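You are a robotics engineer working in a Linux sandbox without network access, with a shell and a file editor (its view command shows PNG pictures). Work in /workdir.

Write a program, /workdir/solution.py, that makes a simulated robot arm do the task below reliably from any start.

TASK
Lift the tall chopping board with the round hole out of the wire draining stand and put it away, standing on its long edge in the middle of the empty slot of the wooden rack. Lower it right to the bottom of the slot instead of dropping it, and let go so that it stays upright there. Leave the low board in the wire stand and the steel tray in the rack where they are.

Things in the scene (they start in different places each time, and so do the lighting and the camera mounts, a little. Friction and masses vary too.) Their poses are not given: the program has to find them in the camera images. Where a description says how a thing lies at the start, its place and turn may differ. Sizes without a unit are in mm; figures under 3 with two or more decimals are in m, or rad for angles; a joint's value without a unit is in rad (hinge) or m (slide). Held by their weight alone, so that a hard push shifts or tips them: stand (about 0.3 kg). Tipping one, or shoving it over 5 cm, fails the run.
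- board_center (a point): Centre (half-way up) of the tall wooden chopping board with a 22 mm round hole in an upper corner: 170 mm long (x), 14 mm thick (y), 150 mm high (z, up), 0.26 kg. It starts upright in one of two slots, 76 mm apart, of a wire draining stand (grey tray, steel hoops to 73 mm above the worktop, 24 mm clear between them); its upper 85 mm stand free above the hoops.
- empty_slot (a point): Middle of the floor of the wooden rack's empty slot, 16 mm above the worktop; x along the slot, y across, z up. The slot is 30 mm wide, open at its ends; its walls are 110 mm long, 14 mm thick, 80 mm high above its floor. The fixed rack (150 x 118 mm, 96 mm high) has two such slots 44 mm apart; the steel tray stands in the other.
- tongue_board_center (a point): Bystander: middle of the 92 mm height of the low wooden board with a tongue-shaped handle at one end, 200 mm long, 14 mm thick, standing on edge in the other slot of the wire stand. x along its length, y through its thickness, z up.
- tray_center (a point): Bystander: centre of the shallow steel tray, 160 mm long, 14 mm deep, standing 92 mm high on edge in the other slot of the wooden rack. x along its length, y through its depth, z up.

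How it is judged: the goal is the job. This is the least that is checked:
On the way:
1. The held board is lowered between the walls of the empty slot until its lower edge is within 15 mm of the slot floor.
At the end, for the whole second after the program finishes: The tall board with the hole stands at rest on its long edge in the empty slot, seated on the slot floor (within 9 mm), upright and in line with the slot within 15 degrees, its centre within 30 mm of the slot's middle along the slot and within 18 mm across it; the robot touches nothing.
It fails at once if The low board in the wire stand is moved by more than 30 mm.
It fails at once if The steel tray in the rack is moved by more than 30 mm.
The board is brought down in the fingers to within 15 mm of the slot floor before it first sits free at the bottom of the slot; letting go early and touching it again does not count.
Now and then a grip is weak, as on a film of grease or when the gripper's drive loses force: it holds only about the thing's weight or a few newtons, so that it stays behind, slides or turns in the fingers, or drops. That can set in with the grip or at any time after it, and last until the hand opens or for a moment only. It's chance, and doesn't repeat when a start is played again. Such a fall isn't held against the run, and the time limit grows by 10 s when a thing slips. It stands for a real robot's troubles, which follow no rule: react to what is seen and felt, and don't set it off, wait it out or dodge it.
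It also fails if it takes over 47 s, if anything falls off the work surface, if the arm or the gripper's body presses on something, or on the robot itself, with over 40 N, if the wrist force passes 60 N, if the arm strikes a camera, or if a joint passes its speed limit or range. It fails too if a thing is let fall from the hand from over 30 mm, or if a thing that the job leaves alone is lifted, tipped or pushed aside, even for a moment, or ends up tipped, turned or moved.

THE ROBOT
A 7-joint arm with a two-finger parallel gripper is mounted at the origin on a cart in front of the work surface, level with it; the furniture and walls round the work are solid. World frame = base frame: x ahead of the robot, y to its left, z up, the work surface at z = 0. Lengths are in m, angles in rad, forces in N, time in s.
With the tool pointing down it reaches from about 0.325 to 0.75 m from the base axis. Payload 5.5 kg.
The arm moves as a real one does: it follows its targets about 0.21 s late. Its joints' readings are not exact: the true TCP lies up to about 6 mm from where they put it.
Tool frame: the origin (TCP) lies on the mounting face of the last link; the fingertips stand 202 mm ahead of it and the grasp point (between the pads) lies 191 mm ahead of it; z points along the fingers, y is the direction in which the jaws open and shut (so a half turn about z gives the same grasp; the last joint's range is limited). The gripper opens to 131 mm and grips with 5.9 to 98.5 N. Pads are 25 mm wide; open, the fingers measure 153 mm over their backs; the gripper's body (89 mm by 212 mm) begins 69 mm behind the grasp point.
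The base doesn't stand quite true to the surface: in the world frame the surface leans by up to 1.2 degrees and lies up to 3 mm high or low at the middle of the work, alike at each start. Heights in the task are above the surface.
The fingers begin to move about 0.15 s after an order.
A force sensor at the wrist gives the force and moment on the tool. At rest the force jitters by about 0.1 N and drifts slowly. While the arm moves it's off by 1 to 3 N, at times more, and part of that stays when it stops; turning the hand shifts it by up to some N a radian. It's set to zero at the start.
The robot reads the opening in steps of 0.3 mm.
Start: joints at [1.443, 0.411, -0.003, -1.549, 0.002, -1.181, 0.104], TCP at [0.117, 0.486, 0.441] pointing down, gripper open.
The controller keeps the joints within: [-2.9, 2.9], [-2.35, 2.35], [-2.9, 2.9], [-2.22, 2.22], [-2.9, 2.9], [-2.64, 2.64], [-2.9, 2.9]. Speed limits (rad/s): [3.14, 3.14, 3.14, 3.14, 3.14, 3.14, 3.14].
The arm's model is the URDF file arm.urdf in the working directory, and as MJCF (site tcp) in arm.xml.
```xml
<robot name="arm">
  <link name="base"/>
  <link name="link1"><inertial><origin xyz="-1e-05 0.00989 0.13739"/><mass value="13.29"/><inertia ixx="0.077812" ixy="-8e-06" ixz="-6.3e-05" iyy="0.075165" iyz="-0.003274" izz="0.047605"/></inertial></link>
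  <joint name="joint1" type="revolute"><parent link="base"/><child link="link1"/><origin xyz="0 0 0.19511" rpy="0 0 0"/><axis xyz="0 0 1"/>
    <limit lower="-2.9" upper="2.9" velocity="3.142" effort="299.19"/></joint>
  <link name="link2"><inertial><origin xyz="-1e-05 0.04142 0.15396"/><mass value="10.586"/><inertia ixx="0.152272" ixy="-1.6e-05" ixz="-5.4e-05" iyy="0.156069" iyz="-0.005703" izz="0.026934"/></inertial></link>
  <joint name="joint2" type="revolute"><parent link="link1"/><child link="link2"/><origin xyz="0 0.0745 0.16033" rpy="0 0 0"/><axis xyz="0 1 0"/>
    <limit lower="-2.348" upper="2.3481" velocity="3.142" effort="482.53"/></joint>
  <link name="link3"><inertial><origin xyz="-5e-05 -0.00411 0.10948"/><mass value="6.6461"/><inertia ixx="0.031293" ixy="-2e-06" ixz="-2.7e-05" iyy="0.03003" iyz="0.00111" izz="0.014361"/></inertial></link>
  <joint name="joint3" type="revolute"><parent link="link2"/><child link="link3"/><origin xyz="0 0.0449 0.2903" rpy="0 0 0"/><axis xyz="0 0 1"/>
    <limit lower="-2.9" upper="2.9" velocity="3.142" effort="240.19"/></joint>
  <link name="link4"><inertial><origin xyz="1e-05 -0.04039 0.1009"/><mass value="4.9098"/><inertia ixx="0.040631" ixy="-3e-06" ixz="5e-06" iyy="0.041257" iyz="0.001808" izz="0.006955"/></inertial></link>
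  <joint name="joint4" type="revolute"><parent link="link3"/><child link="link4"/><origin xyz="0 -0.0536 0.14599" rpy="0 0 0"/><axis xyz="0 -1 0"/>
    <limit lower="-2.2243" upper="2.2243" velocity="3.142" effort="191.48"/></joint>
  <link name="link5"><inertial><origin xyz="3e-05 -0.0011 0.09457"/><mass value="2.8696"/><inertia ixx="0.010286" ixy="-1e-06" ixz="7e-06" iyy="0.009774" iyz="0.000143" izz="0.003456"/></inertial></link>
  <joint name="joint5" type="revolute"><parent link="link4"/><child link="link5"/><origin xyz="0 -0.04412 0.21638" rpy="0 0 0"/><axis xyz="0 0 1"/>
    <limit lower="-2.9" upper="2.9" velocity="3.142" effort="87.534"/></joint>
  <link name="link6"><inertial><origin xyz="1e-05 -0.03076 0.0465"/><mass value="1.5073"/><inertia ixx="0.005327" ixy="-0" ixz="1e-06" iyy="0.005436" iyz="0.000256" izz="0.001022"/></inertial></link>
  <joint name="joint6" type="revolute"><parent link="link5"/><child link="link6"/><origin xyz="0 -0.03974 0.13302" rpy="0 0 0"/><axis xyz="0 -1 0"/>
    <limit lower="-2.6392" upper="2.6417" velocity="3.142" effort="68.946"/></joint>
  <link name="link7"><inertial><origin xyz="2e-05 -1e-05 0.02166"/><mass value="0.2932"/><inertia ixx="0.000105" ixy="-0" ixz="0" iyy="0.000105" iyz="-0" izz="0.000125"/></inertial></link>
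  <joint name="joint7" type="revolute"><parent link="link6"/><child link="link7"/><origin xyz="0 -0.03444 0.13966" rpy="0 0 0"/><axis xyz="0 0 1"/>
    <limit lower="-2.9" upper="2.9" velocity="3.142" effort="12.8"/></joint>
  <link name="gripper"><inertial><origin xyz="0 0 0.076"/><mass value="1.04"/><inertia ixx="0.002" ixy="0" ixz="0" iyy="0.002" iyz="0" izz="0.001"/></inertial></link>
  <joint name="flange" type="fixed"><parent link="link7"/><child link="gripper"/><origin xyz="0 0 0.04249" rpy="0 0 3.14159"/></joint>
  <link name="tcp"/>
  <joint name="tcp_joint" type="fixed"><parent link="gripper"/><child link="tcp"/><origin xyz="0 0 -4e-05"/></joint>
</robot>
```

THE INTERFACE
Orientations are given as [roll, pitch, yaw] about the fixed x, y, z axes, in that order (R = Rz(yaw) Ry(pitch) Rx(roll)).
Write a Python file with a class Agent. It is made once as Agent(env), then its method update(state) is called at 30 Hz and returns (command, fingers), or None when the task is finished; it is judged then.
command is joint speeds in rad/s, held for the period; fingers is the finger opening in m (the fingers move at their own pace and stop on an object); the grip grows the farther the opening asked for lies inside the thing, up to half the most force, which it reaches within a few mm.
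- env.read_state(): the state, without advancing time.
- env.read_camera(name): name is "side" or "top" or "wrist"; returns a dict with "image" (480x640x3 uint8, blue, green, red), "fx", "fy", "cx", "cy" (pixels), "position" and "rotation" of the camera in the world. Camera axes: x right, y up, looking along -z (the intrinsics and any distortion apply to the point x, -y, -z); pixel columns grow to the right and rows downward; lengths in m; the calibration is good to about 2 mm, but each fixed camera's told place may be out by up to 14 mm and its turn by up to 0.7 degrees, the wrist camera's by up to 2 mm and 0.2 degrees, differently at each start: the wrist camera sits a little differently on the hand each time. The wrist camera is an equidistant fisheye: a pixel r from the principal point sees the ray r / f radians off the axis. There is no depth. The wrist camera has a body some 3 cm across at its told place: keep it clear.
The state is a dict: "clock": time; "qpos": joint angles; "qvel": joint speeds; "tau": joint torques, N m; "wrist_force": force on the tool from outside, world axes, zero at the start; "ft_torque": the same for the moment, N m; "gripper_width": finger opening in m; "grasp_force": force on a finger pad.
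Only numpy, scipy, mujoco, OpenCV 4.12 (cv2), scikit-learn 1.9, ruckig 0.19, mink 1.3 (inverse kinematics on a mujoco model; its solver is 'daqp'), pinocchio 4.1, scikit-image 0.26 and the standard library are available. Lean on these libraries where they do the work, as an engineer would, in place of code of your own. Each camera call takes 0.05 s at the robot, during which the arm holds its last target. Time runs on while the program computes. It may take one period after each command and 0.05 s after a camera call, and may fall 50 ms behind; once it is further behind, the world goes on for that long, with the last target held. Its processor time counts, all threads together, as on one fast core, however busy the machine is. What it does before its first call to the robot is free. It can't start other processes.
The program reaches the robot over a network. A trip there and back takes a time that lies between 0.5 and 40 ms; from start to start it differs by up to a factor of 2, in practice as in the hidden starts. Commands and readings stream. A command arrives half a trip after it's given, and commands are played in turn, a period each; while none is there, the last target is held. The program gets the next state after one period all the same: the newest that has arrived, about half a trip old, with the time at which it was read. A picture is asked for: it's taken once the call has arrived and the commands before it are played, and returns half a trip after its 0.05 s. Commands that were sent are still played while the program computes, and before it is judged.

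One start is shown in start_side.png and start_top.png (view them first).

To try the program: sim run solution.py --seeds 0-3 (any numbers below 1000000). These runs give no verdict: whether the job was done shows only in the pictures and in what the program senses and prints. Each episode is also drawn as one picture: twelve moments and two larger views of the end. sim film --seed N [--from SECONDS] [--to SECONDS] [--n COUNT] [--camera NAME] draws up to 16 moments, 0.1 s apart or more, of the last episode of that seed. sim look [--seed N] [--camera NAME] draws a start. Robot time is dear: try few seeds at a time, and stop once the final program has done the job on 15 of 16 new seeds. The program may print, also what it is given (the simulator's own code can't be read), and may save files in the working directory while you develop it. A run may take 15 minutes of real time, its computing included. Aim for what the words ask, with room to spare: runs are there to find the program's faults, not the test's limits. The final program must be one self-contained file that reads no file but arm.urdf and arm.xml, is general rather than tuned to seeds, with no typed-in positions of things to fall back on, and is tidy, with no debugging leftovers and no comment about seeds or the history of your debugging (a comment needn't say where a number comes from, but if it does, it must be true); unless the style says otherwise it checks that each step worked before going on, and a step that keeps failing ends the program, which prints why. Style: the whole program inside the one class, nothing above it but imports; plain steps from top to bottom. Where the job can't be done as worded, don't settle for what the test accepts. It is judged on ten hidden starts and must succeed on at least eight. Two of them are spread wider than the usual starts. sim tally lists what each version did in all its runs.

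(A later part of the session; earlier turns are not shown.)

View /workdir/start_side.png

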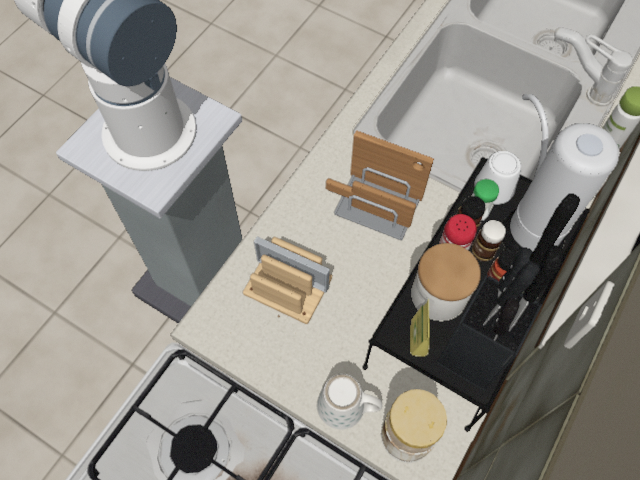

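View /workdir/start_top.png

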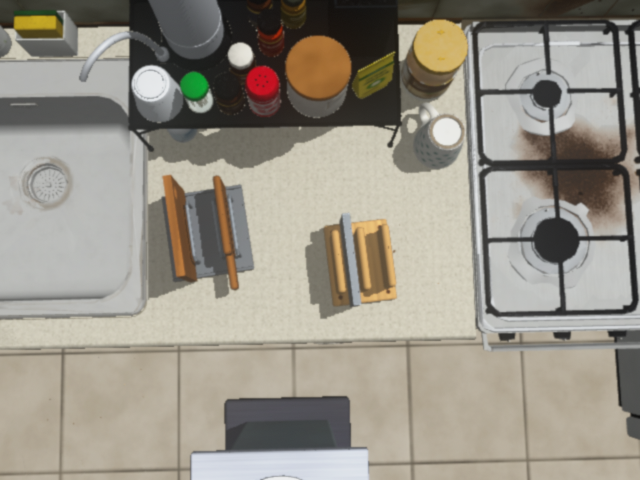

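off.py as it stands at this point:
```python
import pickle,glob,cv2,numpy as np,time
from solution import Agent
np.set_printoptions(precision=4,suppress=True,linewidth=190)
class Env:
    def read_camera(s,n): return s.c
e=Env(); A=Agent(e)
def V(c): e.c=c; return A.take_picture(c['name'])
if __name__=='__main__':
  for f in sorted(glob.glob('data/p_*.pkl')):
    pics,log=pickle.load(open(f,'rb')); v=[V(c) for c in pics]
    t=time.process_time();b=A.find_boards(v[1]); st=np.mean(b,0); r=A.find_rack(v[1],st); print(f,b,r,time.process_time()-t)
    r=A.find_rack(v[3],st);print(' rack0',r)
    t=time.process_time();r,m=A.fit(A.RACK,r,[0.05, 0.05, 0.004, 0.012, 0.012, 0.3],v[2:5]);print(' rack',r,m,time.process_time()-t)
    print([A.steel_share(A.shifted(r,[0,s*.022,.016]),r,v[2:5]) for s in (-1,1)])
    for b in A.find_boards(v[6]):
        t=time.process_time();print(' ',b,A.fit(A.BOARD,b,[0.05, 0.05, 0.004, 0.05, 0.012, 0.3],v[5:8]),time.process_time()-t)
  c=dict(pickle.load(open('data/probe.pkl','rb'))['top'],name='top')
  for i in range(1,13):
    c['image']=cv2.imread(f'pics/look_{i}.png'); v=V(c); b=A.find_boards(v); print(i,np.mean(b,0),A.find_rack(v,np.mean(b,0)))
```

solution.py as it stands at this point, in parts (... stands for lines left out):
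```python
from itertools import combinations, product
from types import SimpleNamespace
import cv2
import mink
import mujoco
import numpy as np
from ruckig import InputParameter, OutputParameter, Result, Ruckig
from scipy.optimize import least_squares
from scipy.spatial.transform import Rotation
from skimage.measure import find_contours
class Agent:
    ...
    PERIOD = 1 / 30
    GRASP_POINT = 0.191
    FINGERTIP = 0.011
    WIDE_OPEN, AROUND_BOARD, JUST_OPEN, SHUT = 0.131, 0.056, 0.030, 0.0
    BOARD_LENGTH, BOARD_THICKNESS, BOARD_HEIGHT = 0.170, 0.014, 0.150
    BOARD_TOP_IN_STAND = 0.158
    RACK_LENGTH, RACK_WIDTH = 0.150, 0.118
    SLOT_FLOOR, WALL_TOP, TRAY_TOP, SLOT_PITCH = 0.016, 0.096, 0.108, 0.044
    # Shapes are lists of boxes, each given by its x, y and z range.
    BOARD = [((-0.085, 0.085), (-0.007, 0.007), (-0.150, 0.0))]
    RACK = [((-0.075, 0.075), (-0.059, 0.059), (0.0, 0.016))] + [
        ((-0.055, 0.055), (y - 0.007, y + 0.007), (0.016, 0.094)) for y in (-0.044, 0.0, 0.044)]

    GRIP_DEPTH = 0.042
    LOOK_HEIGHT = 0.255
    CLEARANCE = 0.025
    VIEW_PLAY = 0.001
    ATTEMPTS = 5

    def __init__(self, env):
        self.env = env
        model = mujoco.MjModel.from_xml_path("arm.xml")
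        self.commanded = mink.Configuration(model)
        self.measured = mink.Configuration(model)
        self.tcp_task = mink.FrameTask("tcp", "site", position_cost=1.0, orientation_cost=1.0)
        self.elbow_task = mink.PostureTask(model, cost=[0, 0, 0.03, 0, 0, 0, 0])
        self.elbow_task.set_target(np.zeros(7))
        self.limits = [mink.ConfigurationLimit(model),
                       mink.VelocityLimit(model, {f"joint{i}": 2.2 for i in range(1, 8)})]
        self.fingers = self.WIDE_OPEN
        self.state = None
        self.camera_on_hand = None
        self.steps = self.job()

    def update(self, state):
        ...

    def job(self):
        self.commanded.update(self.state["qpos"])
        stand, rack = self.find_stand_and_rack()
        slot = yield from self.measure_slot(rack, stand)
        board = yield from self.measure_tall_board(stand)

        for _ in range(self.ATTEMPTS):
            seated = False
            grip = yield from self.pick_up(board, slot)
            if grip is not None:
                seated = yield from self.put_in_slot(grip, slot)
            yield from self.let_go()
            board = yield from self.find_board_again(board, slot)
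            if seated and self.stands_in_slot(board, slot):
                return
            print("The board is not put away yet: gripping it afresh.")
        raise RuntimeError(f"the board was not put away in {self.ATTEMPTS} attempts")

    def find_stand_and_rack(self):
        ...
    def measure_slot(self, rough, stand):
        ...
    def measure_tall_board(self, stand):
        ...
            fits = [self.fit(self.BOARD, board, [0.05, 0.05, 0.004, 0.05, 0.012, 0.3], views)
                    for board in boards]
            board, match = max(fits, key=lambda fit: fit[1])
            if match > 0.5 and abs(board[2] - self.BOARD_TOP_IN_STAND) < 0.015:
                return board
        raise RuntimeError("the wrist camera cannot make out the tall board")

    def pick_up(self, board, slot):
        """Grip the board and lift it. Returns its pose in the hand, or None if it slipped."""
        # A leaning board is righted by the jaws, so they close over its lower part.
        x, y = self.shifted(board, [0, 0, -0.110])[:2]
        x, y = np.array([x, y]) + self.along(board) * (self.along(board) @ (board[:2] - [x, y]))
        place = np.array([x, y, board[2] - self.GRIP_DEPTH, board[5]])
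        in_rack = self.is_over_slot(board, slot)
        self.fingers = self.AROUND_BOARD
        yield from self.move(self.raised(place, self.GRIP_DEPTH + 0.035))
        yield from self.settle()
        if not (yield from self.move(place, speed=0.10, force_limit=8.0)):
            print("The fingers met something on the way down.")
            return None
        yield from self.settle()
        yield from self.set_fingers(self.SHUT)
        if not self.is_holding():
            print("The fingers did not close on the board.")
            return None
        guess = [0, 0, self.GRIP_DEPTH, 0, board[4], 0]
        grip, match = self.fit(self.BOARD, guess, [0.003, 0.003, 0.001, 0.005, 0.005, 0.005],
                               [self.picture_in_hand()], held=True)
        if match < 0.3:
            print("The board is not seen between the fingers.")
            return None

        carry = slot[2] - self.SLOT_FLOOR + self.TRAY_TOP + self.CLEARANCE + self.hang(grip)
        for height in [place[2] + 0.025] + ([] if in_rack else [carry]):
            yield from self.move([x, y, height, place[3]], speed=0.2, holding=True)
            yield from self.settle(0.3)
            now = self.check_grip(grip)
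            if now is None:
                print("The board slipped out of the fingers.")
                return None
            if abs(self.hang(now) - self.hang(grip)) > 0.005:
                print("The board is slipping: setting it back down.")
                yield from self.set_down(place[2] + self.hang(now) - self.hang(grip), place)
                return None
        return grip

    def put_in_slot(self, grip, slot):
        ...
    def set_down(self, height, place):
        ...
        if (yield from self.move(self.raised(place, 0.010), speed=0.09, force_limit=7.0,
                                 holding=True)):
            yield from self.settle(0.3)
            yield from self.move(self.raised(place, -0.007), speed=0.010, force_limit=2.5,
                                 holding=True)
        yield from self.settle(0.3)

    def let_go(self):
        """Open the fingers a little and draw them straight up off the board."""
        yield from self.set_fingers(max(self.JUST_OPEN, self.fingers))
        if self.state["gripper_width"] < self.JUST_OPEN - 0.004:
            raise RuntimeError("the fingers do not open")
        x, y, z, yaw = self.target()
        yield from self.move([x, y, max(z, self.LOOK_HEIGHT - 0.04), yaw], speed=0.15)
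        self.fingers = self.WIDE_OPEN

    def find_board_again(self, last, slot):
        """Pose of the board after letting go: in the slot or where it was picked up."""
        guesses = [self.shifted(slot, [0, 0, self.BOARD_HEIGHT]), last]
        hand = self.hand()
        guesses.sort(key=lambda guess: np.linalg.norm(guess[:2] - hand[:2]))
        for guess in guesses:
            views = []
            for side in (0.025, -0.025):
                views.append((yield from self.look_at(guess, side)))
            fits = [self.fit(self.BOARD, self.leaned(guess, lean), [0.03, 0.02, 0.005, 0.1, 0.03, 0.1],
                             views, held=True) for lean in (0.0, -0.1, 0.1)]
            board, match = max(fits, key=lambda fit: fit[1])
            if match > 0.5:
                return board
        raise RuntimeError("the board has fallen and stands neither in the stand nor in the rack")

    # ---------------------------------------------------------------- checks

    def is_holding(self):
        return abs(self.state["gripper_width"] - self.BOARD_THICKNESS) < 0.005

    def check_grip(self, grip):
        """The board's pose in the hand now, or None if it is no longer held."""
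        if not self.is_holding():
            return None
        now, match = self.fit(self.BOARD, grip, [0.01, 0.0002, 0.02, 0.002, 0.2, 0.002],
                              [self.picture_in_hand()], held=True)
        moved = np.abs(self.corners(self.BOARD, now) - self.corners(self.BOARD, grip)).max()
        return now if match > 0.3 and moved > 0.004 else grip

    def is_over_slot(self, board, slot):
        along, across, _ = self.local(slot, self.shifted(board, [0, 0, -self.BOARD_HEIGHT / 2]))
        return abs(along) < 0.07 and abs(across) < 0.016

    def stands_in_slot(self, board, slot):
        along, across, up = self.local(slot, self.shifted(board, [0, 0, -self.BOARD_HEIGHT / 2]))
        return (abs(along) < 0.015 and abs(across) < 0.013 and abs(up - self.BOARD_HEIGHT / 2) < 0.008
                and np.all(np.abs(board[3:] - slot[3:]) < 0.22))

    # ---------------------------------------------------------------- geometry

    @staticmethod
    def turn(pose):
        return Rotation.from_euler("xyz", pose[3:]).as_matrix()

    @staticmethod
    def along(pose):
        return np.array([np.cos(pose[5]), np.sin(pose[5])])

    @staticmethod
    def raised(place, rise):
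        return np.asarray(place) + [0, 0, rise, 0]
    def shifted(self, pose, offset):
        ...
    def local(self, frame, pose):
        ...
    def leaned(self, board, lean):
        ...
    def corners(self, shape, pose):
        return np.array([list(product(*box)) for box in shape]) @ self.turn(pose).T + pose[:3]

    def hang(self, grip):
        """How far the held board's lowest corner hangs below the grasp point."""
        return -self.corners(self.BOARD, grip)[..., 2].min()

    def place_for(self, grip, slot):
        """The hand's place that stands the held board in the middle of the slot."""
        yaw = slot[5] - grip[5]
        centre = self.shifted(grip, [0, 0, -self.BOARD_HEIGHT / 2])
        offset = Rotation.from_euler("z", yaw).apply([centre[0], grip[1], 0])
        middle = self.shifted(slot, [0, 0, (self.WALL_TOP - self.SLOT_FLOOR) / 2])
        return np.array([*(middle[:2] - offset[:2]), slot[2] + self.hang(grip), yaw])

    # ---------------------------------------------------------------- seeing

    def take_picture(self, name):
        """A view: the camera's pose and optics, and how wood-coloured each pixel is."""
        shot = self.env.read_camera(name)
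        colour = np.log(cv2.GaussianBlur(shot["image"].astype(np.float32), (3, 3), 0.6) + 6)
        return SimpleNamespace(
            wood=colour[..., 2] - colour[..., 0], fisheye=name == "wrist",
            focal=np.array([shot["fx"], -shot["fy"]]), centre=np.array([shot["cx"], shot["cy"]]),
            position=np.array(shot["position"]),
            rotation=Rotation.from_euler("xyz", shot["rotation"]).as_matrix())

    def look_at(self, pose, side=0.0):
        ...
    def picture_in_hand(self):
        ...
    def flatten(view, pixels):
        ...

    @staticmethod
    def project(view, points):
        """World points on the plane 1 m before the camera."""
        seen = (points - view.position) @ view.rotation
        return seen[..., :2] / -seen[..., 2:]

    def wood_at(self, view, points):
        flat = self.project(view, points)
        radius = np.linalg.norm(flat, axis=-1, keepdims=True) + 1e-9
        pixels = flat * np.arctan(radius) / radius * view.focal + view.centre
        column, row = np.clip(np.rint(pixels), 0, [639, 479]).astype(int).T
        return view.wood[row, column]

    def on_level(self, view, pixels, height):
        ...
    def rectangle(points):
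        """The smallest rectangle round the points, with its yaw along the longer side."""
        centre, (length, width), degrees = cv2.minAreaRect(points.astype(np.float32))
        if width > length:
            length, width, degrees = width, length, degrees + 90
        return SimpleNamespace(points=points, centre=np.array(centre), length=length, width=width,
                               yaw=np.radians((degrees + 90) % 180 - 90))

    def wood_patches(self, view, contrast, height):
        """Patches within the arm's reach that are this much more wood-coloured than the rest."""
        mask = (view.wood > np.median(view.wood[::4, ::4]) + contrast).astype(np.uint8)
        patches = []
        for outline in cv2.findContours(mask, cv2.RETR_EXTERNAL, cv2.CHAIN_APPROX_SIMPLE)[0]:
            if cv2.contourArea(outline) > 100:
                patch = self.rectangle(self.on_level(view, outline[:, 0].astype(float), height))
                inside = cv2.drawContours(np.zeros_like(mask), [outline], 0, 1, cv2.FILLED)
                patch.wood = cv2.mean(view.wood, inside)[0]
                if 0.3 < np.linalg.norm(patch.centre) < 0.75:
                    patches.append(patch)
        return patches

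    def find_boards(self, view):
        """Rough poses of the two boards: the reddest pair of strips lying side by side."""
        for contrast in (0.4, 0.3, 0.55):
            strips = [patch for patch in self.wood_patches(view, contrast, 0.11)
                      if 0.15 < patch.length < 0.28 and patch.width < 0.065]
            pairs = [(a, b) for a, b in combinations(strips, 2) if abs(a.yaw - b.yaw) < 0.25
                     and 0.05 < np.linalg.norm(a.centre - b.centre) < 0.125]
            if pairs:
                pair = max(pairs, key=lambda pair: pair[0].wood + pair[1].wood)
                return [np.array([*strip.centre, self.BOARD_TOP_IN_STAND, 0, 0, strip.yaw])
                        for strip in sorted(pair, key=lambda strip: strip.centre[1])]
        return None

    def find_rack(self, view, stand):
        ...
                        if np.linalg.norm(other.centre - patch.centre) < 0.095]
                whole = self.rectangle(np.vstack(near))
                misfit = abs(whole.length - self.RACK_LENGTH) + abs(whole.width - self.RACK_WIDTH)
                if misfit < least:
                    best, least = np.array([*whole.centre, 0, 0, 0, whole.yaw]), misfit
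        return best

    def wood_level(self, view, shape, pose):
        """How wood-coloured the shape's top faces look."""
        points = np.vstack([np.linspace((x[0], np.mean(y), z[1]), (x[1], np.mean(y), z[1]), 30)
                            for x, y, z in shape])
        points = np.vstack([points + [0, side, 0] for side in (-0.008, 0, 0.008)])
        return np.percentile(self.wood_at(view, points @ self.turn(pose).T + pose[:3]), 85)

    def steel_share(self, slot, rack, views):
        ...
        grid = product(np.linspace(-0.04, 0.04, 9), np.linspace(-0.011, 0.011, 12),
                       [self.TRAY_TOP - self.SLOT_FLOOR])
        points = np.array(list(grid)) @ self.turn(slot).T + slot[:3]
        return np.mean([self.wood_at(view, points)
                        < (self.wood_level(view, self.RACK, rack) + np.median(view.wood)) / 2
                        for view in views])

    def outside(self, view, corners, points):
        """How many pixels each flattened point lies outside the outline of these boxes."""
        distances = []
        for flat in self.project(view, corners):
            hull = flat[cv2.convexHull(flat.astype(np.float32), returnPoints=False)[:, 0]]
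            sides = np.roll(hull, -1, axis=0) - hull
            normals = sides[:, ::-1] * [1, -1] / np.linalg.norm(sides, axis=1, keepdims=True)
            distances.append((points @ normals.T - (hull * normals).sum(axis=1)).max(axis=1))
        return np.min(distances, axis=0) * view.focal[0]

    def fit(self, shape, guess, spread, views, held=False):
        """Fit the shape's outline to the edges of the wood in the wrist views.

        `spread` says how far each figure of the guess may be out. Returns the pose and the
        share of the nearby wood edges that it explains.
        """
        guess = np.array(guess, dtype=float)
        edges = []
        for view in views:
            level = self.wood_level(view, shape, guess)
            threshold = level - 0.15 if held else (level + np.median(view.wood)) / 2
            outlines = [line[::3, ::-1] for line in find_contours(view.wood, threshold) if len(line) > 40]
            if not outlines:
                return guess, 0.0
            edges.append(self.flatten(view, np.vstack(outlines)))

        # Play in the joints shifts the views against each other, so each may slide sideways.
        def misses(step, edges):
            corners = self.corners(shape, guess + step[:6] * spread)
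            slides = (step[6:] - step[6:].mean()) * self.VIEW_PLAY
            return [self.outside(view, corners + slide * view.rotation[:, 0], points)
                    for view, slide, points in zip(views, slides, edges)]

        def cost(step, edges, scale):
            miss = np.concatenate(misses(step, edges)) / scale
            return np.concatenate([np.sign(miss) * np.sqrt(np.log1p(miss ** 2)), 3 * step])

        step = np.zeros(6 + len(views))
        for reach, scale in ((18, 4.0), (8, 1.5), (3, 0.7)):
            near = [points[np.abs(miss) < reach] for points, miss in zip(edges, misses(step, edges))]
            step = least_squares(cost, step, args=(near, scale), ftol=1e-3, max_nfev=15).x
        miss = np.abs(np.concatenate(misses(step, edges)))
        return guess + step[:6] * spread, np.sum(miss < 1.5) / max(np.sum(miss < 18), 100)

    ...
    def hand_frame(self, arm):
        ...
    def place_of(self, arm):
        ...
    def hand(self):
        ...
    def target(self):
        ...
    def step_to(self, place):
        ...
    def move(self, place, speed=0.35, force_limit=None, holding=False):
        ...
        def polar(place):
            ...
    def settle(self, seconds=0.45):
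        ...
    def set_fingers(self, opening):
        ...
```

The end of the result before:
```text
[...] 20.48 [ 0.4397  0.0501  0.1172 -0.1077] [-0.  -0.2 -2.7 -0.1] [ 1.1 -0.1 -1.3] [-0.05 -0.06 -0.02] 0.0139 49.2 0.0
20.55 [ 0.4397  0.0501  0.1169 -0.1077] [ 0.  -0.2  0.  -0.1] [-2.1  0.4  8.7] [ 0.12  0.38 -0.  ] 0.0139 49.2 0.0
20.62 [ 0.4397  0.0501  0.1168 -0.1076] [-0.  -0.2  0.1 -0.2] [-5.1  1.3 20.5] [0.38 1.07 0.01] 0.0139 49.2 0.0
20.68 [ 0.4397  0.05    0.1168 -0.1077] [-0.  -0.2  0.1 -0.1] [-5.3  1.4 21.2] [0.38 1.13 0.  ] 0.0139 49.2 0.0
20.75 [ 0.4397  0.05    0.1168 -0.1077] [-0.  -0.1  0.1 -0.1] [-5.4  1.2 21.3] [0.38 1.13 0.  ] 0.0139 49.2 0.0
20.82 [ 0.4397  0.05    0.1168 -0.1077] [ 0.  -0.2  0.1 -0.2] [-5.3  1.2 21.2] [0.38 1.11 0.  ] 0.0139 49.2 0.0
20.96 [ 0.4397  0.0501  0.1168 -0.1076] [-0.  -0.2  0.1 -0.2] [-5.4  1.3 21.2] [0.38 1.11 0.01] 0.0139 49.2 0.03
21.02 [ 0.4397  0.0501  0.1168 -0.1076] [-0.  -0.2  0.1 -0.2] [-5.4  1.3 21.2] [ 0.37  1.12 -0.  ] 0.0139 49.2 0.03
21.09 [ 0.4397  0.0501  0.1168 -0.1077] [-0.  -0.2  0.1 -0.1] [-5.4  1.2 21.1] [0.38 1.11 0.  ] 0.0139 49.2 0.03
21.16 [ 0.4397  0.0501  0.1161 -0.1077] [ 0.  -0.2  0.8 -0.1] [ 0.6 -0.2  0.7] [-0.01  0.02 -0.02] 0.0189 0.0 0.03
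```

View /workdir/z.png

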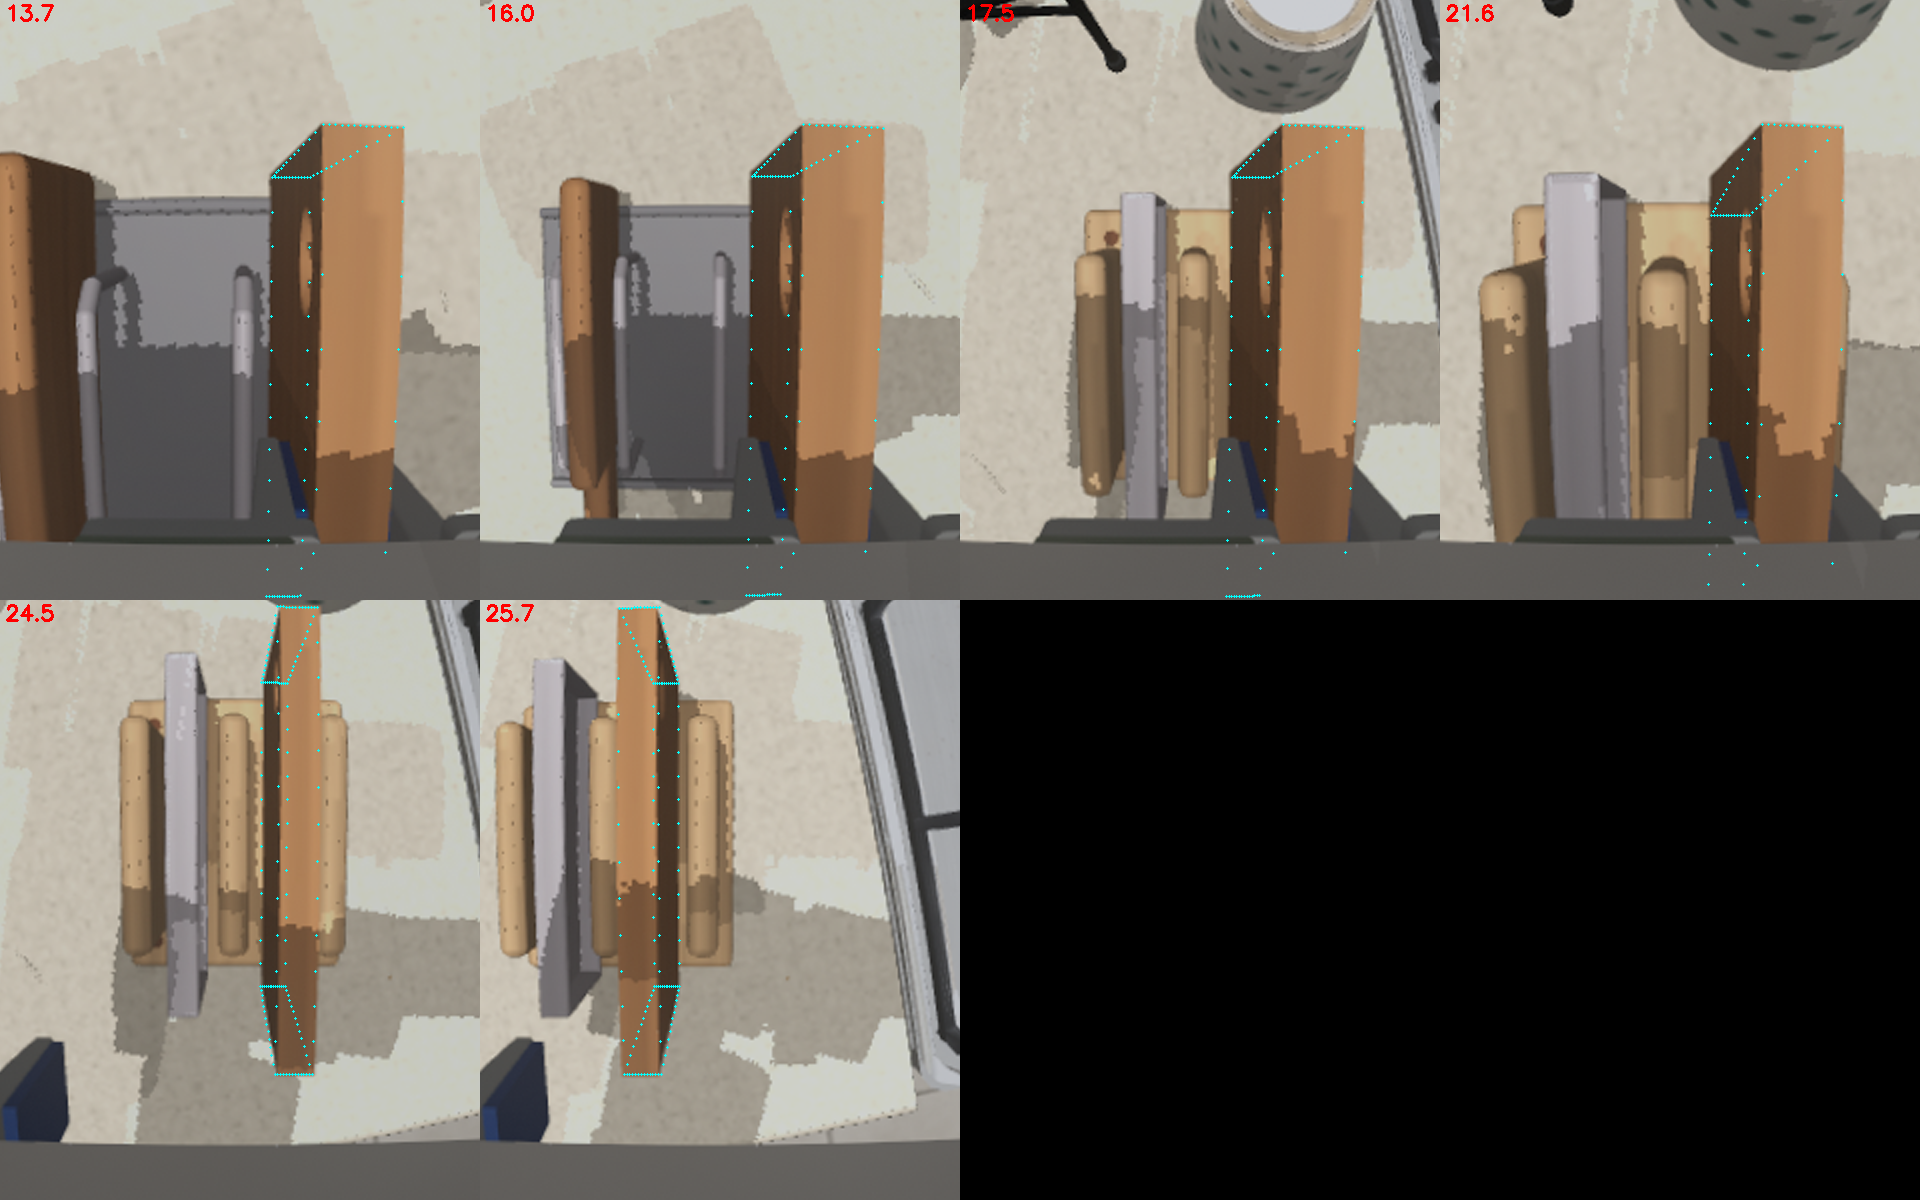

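```bash
cd /workdir; cat > t2.py <<'E'
import pickle,sys,cv2,numpy as np
rows=[[],[],[]]
for t in '529861 529078 888762 322676 441740'.split():
    pics,fits,log=pickle.load(open(f'data/r_{t}.pkl','rb'))
    im=pics[fits[6][3][0][0]]['image'][60:330,250:440]
    g=np.log(cv2.GaussianBlur(im.astype('f4'),(5,5),.8)+2)
    cm=lambda a:cv2.applyColorMap(np.clip(a*255,0,255).astype('u1'),cv2.COLORMAP_TURBO)
    for r,x in zip(rows,(im,cm((g[...,2]-g[...,0])/1.1),cm((g[...,2]-g[...,1])/.55))): r.append(x)
    print(t,[(round(s['clock'],2),round(s['grasp_force'],1)) for (s,_,_),(p,_,_) in zip(log[1:],log) if abs(s['grasp_force']-p['grasp_force'])>1])
cv2.imwrite('z.png',cv2.resize(np.vstack([np.hstack(r) for r in rows]),None,fx=1.7,fy=1.7))
E
python t2.py
```

View /workdir/z.png

```text
529861 [(12.62, 49.2), (20.78, 0.0)]
529078 [(13.13, 1.1), (13.17, 0.0), (13.2, 49.1), (21.38, 0.0)]
888762 [(12.43, 49.2), (20.51, 0.0)]
322676 [(13.57, 49.1), (13.86, 37.3), (21.94, 0.0)]
441740 [(12.82, 49.2), (21.12, 0.0)]
```

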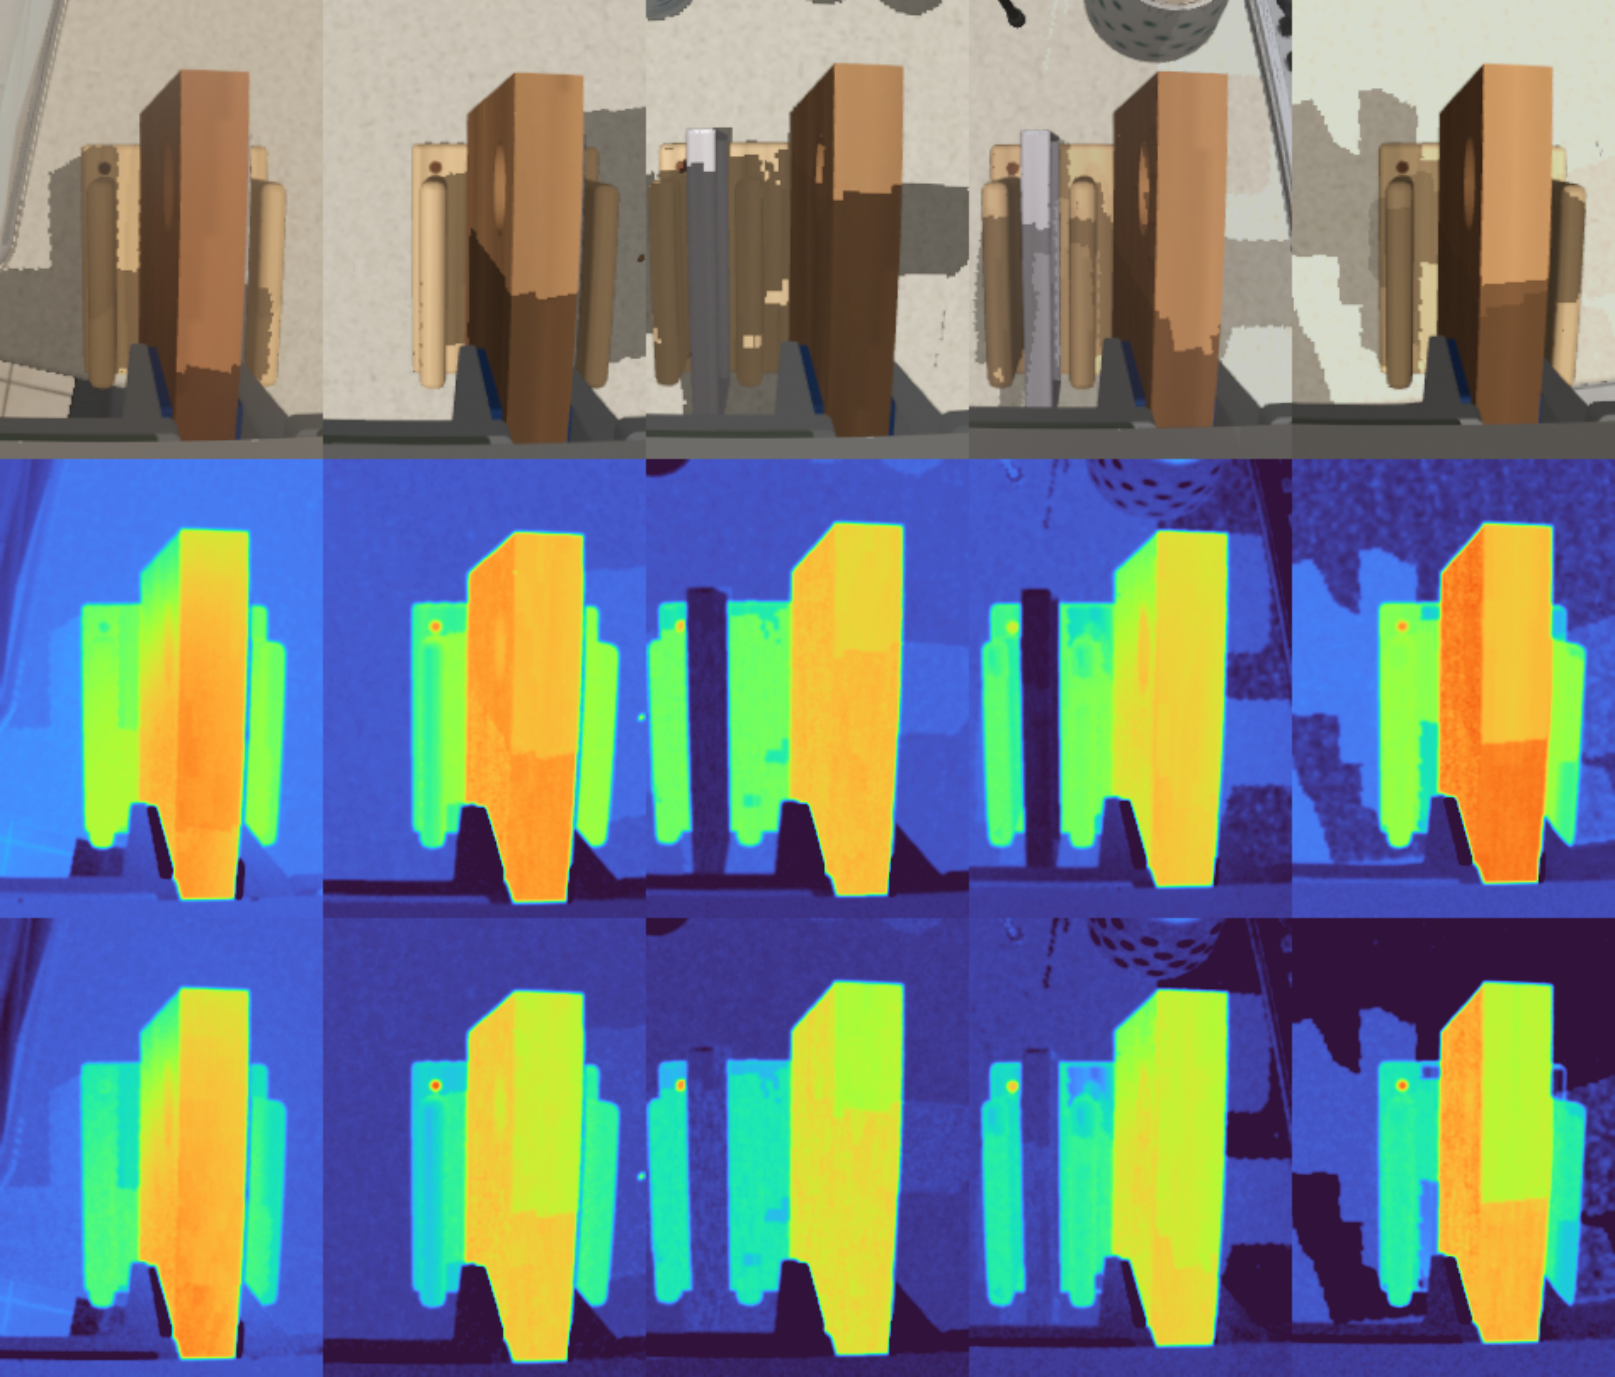

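```bash
cd /workdir; python - <<'E'
s=open('solution.py').read()
def between(a,b,new):
    global s
    i=s.index(a); j=s.index(b,i); s=s[:i]+new+s[j:]
def rep(a,b):
    global s
    assert a in s,a; s=s.replace(a,b)
between("    def pick_up(","    def let_go(",'''    def grip_board(self, board):
        """Close the fingers on the board. Returns its pose in the hand, or None."""
        # The jaws right a leaning board, so they are centred on its lower part.
        lean = self.shifted(board, [0, 0, -0.110])[:2] - board[:2]
        across = np.array([-np.sin(board[5]), np.cos(board[5])])
        x, y = board[:2] + across * (across @ lean)
        place = np.array([x, y, board[2] - self.GRIP_DEPTH, board[5]])
        self.fingers = self.AROUND_BOARD
        yield from self.move(self.raised(place, self.GRIP_DEPTH + 0.035))
        yield from self.settle(0.3)
        if not (yield from self.move(place, speed=0.10, force_limit=8.0)):
            print("The fingers met something on the way down.")
            return None
        yield from self.settle()
        yield from self.set_fingers(self.SHUT)
        if not self.is_holding():
            print("The fingers did not close on the board.")
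            return None
        grip, match = self.fit(self.BOARD, [0, 0, self.GRIP_DEPTH, 0, board[4], 0],
                               [0.003, 0.003, 0.001, 0.005, 0.005, 0.005], [self.picture_in_hand()])
        if match < 0.3:
            print("The board is not seen between the fingers.")
            return None
        return grip

    def lift(self, grip, heights):
        """Lift the hand to each height in turn. If the grip fails, set the board back down."""
        x, y, z, yaw = self.target()
        floor = z - self.hang(grip)
        for height in heights:
            yield from self.move([x, y, height, yaw], speed=0.2, holding=True)
            yield from self.settle(0.2)
            now = self.check_grip(grip)
            if now is None:
                return False
            if self.hang(now) - self.hang(grip) > 0.005 or self.state["grasp_force"] < self.FIRM_GRIP:
                print("The grip is weak: setting the board back down.")
                yield from self.lower(now, floor)
                return False
        return True

    def put_in_slot(self, grip, slot):
        """Carry the board to the slot and lower it. True if it was held to the bottom."""
        x, y, yaw = self.place_over(slot, grip)
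        yield from self.move([x, y, self.target()[2], yaw], holding=True)
        yield from self.settle(0.3)
        grip = self.check_grip(grip)
        if grip is None:
            return False
        mouth = slot[2] + self.WALL_TOP - self.SLOT_FLOOR + self.hang(grip)
        if self.target()[2] > mouth:
            x, y, yaw = self.place_over(slot, grip)
            yield from self.move([x, y, mouth + 0.008, yaw], speed=0.15, holding=True)
            entered = yield from self.move([x, y, mouth - 0.012, yaw], speed=0.04,
                                           force_limit=7.0, holding=True)
            if not entered and self.is_holding():
                print("The board met something at the mouth of the slot.")
        return (yield from self.lower(grip, slot[2]))

    def lower(self, grip, floor):
        """Lower the board until it touches the floor at this height. True if it got there held.

        It goes in short steps, since a board that slides in the fingers touches early.
        """
        x, y, _, yaw = self.target()
        while True:
            grip = self.check_grip(grip)
            if grip is None:
                return False
            standing = floor + self.hang(grip)
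            gap = self.target()[2] - standing
            if gap < 0.012:
                break
            height = standing + (0.010 if gap < 0.04 else gap - 0.028)
            if not (yield from self.move([x, y, height, yaw], speed=0.1, force_limit=7.0, holding=True)):
                break
        yield from self.settle(0.3)
        if self.state["wrist_force"][2] < self.force_unloaded + 3.0:
            yield from self.move([x, y, standing - 0.007, yaw], speed=0.008, force_limit=2.5, holding=True)
            yield from self.settle(0.2)
        grip = self.check_grip(grip)
        return grip is not None and abs(self.hand()[2] - self.hang(grip) - floor) < 0.012

''')
between("        for _ in range(self.ATTEMPTS):","            yield from self.let_go()",'''        for _ in range(self.ATTEMPTS):
            seated = False
            grip = yield from self.grip_board(board)
            if grip is not None and (yield from self.lift(grip, self.lift_heights(board, grip, slot))):
                seated = yield from self.put_in_slot(grip, slot)
''')
between("    def check_grip(","    def is_over_slot",'''    def check_grip(self, grip):
        """The board's pose in the hand now, or None if it is no longer held."""
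        if not self.is_holding():
            print("The board slipped out of the fingers.")
            return None
        views = [self.picture_in_hand()]
        _, match_before = self.fit(self.BOARD, grip, np.zeros(6), views)
        if match_before > 0.75:
            return grip
        fits = [self.fit(self.BOARD, grip - [0, 0, slide, 0, 0, 0],
                         [0.01, 0.0002, 0.02, 0.002, 0.1, 0.002], views) for slide in (0.0, 0.025)]
        now, match = max(fits, key=lambda fit: fit[1])
        return now if match > max(match_before + 0.15, 0.45) else grip

''')
rep("abs(along) < 0.015 and abs(across) < 0.013 and abs(up - self.BOARD_HEIGHT / 2) < 0.008","abs(along) < 0.02 and abs(across) < 0.014 and abs(up - self.BOARD_HEIGHT / 2) < 0.015")
between("    @staticmethod\n    def along","    @staticmethod\n    def raised","")
between("    def place_for(","    # ---------------------------------------------------------------- seeing",'''    def lift_heights(self, board, grip, slot):
        """Hand heights: a trial lift, then clear of everything unless it is in the slot already."""
        start = self.target()[2]
        if self.is_over_slot(board, slot):
            return [start + 0.04]
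        tray_top = slot[2] - self.SLOT_FLOOR + self.TRAY_TOP
        return [start + 0.025, tray_top + self.CLEARANCE + self.hang(grip)]

    def place_over(self, slot, grip):
        """The hand's x, y and yaw that put the held board over the middle of the slot."""
        yaw = slot[5] - grip[5]
        centre = self.shifted(grip, [0, 0, -self.BOARD_HEIGHT / 2])
        offset = Rotation.from_euler("z", yaw).apply([centre[0], grip[1], 0])
        middle = self.shifted(slot, [0, 0, (self.WALL_TOP - self.SLOT_FLOOR) / 2])
        return *(middle[:2] - offset[:2]), yaw

''')
rep("    CLEARANCE = 0.025\n","    CLEARANCE = 0.040\n    FIRM_GRIP = 42.0\n")
rep("        self.camera_on_hand = None\n","        self.camera_on_hand = None\n        self.force_unloaded = 0.0\n")
rep("        yield from self.set_fingers(self.SHUT)\n","        self.force_unloaded = self.state[\"wrist_force\"][2]\n        yield from self.set_fingers(self.SHUT)\n")
rep("views, held=True) for lean","views) for lean")
rep('''how wood-coloured each pixel is."""''','''two tints of each pixel.

        All wood is `warm` (red over blue); the boards are more `red` (red over green) than the rack.
        """''')
rep("(3, 3), 0.6) + 6)","(5, 5), 0.7) + 3)")
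rep('''wood=colour[..., 2] - colour[..., 0], fisheye=name == "wrist",''','''warm=warm - np.median(warm[::4, ::4]), red=red - np.median(red[::4, ::4]),
            fisheye=name == "wrist",''')
rep("        return SimpleNamespace(\n            warm","        warm, red = colour[..., 2] - colour[..., 0], colour[..., 2] - colour[..., 1]\n        return SimpleNamespace(\n            warm")
rep("def wood_at(self, view, points):",'def pixels_of(self, view, points):\n        """Row and column indices at which a wrist view shows these world points."""')
rep("return view.wood[row, column]","return row, column")
rep("(view.wood > np.median(view.wood[::4, ::4]) + contrast)","(view.warm > contrast)")
rep("patch.wood = cv2.mean(view.wood, inside)","patch.red = cv2.mean(view.red, inside)")
rep("pair[0].wood + pair[1].wood","pair[0].red + pair[1].red")
between("    def wood_level(","    def outside(",'''    def wood_excess(self, view, shape, pose):
        """An image that is positive where the view shows the wood of the shape near this pose."""
        tint, share, least = (view.red, 0.62, 0.17) if shape is self.BOARD else (view.warm, 0.5, 0.15)
        tops = np.vstack([np.linspace((x[0], np.mean(y) + side, z[1]), (x[1], np.mean(y) + side, z[1]), 30)
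                          for x, y, z in shape for side in (-0.008, 0, 0.008)])
        level = np.percentile(tint[self.pixels_of(view, tops @ self.turn(pose).T + pose[:3])], 85)
        return tint - max(share * level, least)

    def steel_share(self, slot, rack, views):
        """The share of the slot's mouth, at the tray's height, that is not wood-coloured."""
        grid = product(np.linspace(-0.04, 0.04, 9), np.linspace(-0.011, 0.011, 12),
                       [self.TRAY_TOP - self.SLOT_FLOOR])
        points = np.array(list(grid)) @ self.turn(slot).T + slot[:3]
        return np.mean([self.wood_excess(view, self.RACK, rack)[self.pixels_of(view, points)] < 0
                        for view in views])

''')
rep("spread, views, held=False)","spread, views)")
between("            level = self.wood_level(view, shape, guess)","            if not outlines",'''            outlines = [line[::3, ::-1] for line in find_contours(self.wood_excess(view, shape, guess), 0)
                        if len(line) > 40]
''')
open('solution.py','w').write(s)
E
cat > t3.py <<'E'
import pickle,sys,numpy as np,time,glob
from off import A,V
for f in sorted(glob.glob('data/r_*.pkl')):
    pics,fits,log=pickle.load(open(f,'rb')); print(f)
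    for sh,g,sp,vs,a,kw,r in fits[:9]:
        views=[]
        for i,p,R in vs:
            v=V(pics[i]);v.position=p;v.rotation=R;views.append(v)
        sh=A.BOARD if len(sh)==1 else A.RACK
        t=time.process_time();q,m=A.fit(sh,g,sp,views);t=time.process_time()-t
        print('  ',q,'%.2f'%m,'  was',r[0],'%.2f  %.2fs'%(r[1],t), '%.2f'%A.fit(sh,g,np.zeros(6),views)[1])
E
python t3.py; python off.py | tail -12
```

```text
data/r_322676.pkl
   [ 0.5396 -0.2314 -0.0054 -0.0174  0.0001 -0.2101] 0.81   was [ 0.5396 -0.2314 -0.0053 -0.0174 -0.0005 -0.2098] 0.82  0.36s 0.63
   [ 0.4832  0.0092  0.1513 -0.0295 -0.0025 -0.2577] 0.83   was [ 0.4829  0.0091  0.1514 -0.0294 -0.0004 -0.2599] 0.89  0.22s 0.47
   [ 0.4964  0.0808  0.1572  0.0178 -0.0014 -0.2873] 0.33   was [ 0.4966  0.0801  0.1566  0.0189 -0.0008 -0.2744] 0.32  0.37s 0.16
   [-0.0002 -0.0009  0.0419 -0.0016  0.0016  0.0007] 0.88   was [-0.0001 -0.0008  0.0418 -0.0037  0.0003  0.001 ] 0.71  0.07s 0.27
   [-0.0004 -0.0008  0.0422 -0.0028 -0.0023  0.0011] 0.88   was [-0.0003 -0.0008  0.0416 -0.0042  0.0001  0.0008] 0.73  0.08s 0.88
   [-0.0002 -0.0008  0.0421 -0.0028 -0.0017  0.001 ] 0.88   was [-0.0002 -0.0008  0.0415 -0.004  -0.002   0.0008] 0.73  0.08s 0.88
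   [-0.0003 -0.0008  0.0419 -0.003  -0.0048  0.0014] 0.55   was [-0.0002 -0.0008  0.0416 -0.0032  0.0003  0.0009] 0.39  0.06s 0.55
   [-0.0001 -0.0008  0.0433 -0.0024  0.0103  0.0018] 0.51   was [ 0.0005 -0.0008  0.0485 -0.0026  0.097   0.0009] 0.42  0.08s 0.43
   [ 0.534  -0.2508  0.1639 -0.0122  0.0017 -0.2112] 0.64   was [ 0.5341 -0.2506  0.1639 -0.0094 -0.0017 -0.2095] 0.71  0.20s 0.41
data/r_441740.pkl
   [ 0.4381  0.0257 -0.01   -0.0182 -0.0024 -0.1074] 0.66   was [ 0.4381  0.0256 -0.0095 -0.0194 -0.0021 -0.1079] 0.71  0.37s 0.33
   [ 0.4608 -0.2379  0.1578 -0.0959 -0.0032 -0.0998] 0.38   was [ 0.461  -0.2381  0.1576 -0.0937 -0.0026 -0.1008] 0.40  0.38s 0.19
   [ 0.4845 -0.1737  0.1534 -0.0111  0.0026 -0.1034] 0.92   was [ 0.4845 -0.1737  0.1547 -0.0139  0.0016 -0.103 ] 0.93  0.20s 0.82
   [ 0.0011 -0.0013  0.0418 -0.0046  0.0033  0.0004] 0.88   was [ 0.0012 -0.0012  0.0417 -0.0062  0.0033 -0.0001] 0.89  0.07s 0.11
   [ 0.0012 -0.0012  0.0423 -0.0056  0.0072  0.0001] 0.89   was [ 0.0013 -0.0012  0.0418 -0.0063  0.0071 -0.0002] 0.89  0.08s 0.88
   [ 0.0011 -0.0012  0.043  -0.0058  0.0054  0.    ] 0.67   was [ 0.0012 -0.0012  0.0424 -0.0067  0.0061 -0.0001] 0.66  0.10s 0.56
   [ 0.0012 -0.0012  0.0427 -0.0055  0.009   0.0004] 0.73   was [ 0.0012 -0.0012  0.0425 -0.0055  0.0098  0.0001] 0.81  0.09s 0.68
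   [ 0.0008 -0.0011  0.0437 -0.0041  0.0019  0.    ] 0.87   was [ 0.0009 -0.0011  0.0432 -0.0045  0.0049 -0.    ] 0.87  0.07s 0.72
   [ 0.4402  0.0526  0.1594 -0.034   0.0016 -0.109 ] 0.93   was [ 0.4401  0.0524  0.158  -0.0332 -0.0028 -0.1117] 0.97  0.14s 0.35
data/r_529078.pkl
   [ 0.5163 -0.1322 -0.0055 -0.0192 -0.0027 -0.2063] 0.79   was [ 0.5163 -0.1322 -0.0054 -0.0193 -0.0028 -0.2063] 0.79  0.38s 0.49
   [ 0.5502  0.0774  0.1517 -0.0294 -0.0086 -0.265 ] 0.93   was [ 0.5503  0.0775  0.1532 -0.0286 -0.0099 -0.2651] 0.93  0.19s 0.42
   [ 0.5682  0.1462  0.155   0.0392 -0.001  -0.2889] 0.46   was [ 0.5685  0.1462  0.1547  0.0372 -0.0005 -0.2866] 0.47  0.25s 0.17
   [-0.0007 -0.001   0.0421  0.0021 -0.009  -0.0005] 0.89   was [-0.0007 -0.0009  0.0419  0.     -0.0088 -0.0012] 0.90  0.09s 0.28
   [-0.0007 -0.0009  0.0427  0.001  -0.0071 -0.0009] 0.90   was [-0.0007 -0.0009  0.042   0.0002 -0.0072 -0.0013] 0.89  0.09s 0.90
   [-0.0007 -0.0008  0.0426  0.0012 -0.0074 -0.0009] 0.90   was [-0.0007 -0.0009  0.0419  0.0003 -0.0071 -0.0013] 0.90  0.08s 0.90
   [-0.0007 -0.0008  0.0429  0.0018 -0.0071 -0.001 ] 0.69   was [-0.0007 -0.0008  0.0422  0.0019 -0.0054 -0.0014] 0.90  0.07s 0.69
   [-0.0007 -0.0008  0.044   0.0023 -0.0013 -0.0008] 0.86   was [-0.0006 -0.0008  0.0434  0.0023  0.0006 -0.0011] 0.88  0.07s 0.57
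   [ 0.5213 -0.1051  0.1626 -0.0314  0.0002 -0.2069] 0.74   was [ 0.5216 -0.1047  0.1609 -0.0358  0.0034 -0.207 ] 0.91  0.13s 0.36
data/r_529861.pkl
   [ 0.4347  0.1291 -0.0085 -0.0178 -0.0004  0.2244] 0.76   was [ 0.4348  0.129  -0.0078 -0.0208 -0.0004  0.2238] 0.76  0.36s 0.33
   [ 0.4733 -0.2017  0.1572 -0.04   -0.0006 -0.3734] 0.65   was [ 0.4731 -0.2014  0.1593 -0.0381  0.0012 -0.3738] 0.70  0.21s 0.09
   [ 0.4838 -0.1301  0.154   0.0374 -0.0028 -0.3727] 0.46   was [ 0.4736 -0.1242  0.1567  0.0134 -0.0052 -0.3707] 0.40  0.23s 0.32
   [-0.      0.0011  0.0419 -0.0019  0.002   0.0014] 0.71   was [-0.0001  0.0012  0.0417 -0.0049  0.0018  0.0021] 0.57  0.06s 0.31
   [-0.0001  0.0013  0.0428 -0.0036  0.0064  0.0021] 0.71   was [-0.      0.0012  0.0422 -0.0045  0.0029  0.0018] 0.69  0.12s 0.72
   [-0.      0.0012  0.0427 -0.0042  0.0073  0.0019] 0.73   was [-0.      0.0012  0.0421 -0.0049  0.0023  0.0018] 0.73  0.10s 0.73
   [-0.0001  0.0013  0.043  -0.0033  0.0057  0.0022] 0.65   was [-0.0002  0.0013  0.0425 -0.0022 -0.0003  0.0026] 0.60  0.08s 0.66
   [-0.0001  0.0014  0.0438 -0.0006 -0.0034  0.0026] 0.74   was [-0.0001  0.0015  0.0447  0.0005  0.0144  0.0026] 0.70  0.11s 0.68
   [ 0.4294  0.1535  0.1589 -0.0176 -0.008   0.2217] 0.85   was [ 0.4292  0.1535  0.1589 -0.0072 -0.0147  0.2198] 0.62  0.11s 0.37
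data/r_888762.pkl
   [ 0.5612  0.0962 -0.0075 -0.0193  0.0032  0.0408] 0.76   was [ 0.5612  0.0962 -0.0074 -0.0195  0.003   0.0409] 0.76  0.36s 0.43
   [ 0.5288 -0.1973  0.1588 -0.0742 -0.0018 -0.2628] 0.42   was [ 0.5329 -0.1985  0.1587 -0.0737 -0.0001 -0.2647] 0.41  0.33s 0.19
   [ 0.54   -0.1288  0.1557 -0.0088  0.0003 -0.2642] 0.90   was [ 0.5401 -0.1289  0.157  -0.0114  0.0003 -0.2639] 0.90  0.17s 0.79
   [ 0.0014 -0.0005  0.0418 -0.0034  0.0008  0.0001] 0.89   was [ 0.0014 -0.0004  0.0416 -0.0056  0.0009 -0.0008] 0.89  0.06s 0.70
   [ 0.0013 -0.0003  0.0423 -0.0045 -0.     -0.0005] 0.88   was [ 0.0014 -0.0004  0.0415 -0.0057  0.0005 -0.001 ] 0.89  0.07s 0.89
   [ 0.0012 -0.0003  0.0428 -0.0044 -0.0037 -0.001 ] 0.66   was [ 0.0013 -0.0004  0.0417 -0.0056 -0.0022 -0.0013] 0.63  0.07s 0.61
   [ 0.0013 -0.0003  0.0423 -0.0037  0.0021 -0.0009] 0.84   was [ 0.0014 -0.0003  0.0418 -0.0038  0.003  -0.0013] 0.89  0.07s 0.72
   [ 0.0015 -0.0003  0.0431 -0.0036  0.0081 -0.0005] 0.89   was [ 0.0015 -0.0003  0.0427 -0.0037  0.0086 -0.0008] 0.89  0.07s 0.60
   [ 0.5623  0.0757  0.1614 -0.0124  0.0051  0.0396] 0.99   was [ 0.5624  0.0757  0.1606 -0.0119  0.0076  0.0394] 1.00  0.10s 0.66
1 [ 0.4714 -0.1423  0.158   0.      0.     -0.3747] [0.4267 0.1522 0.     0.     0.     0.2252]
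2 [ 0.5381  0.1185  0.158   0.      0.     -0.2534] [ 0.5024 -0.1169  0.      0.      0.     -0.1916]
3 [ 0.5156 -0.1584  0.158   0.      0.     -0.2687] [0.5416 0.1005 0.     0.     0.     0.0379]
4 [ 0.4412  0.0646  0.158   0.      0.     -0.2612] [ 0.4948 -0.2084  0.      0.      0.     -0.1982]
5 [ 0.4494 -0.1927  0.158   0.      0.     -0.0905] [ 0.4144  0.0394  0.      0.      0.     -0.1102]
6 [ 0.4578  0.1323  0.158   0.      0.     -0.0171] [ 0.4547 -0.2102  0.      0.      0.     -0.0999]
7 [ 0.5408 -0.1244  0.158   0.      0.      0.1884] [ 0.4285  0.0632  0.      0.      0.     -0.1376]
8 [ 0.5355  0.1166  0.158   0.      0.     -0.0004] [ 0.4078 -0.2224  0.      0.      0.      0.1543]
9 [ 0.4892 -0.1832  0.158   0.      0.      0.4447] [0.4708 0.068  0.     0.     0.     0.1061]
10 [ 0.4445  0.0375  0.158   0.      0.     -0.267 ] [ 0.4739 -0.2155  0.      0.      0.     -0.1675]
11 [ 0.4099 -0.1635  0.158   0.      0.     -0.0271] [ 0.5042  0.0059  0.      0.      0.     -0.2586]
12 [ 0.4437 -0.1954  0.158   0.      0.     -0.1299] [ 0.5836  0.0274  0.      0.      0.     -0.206 ]
```

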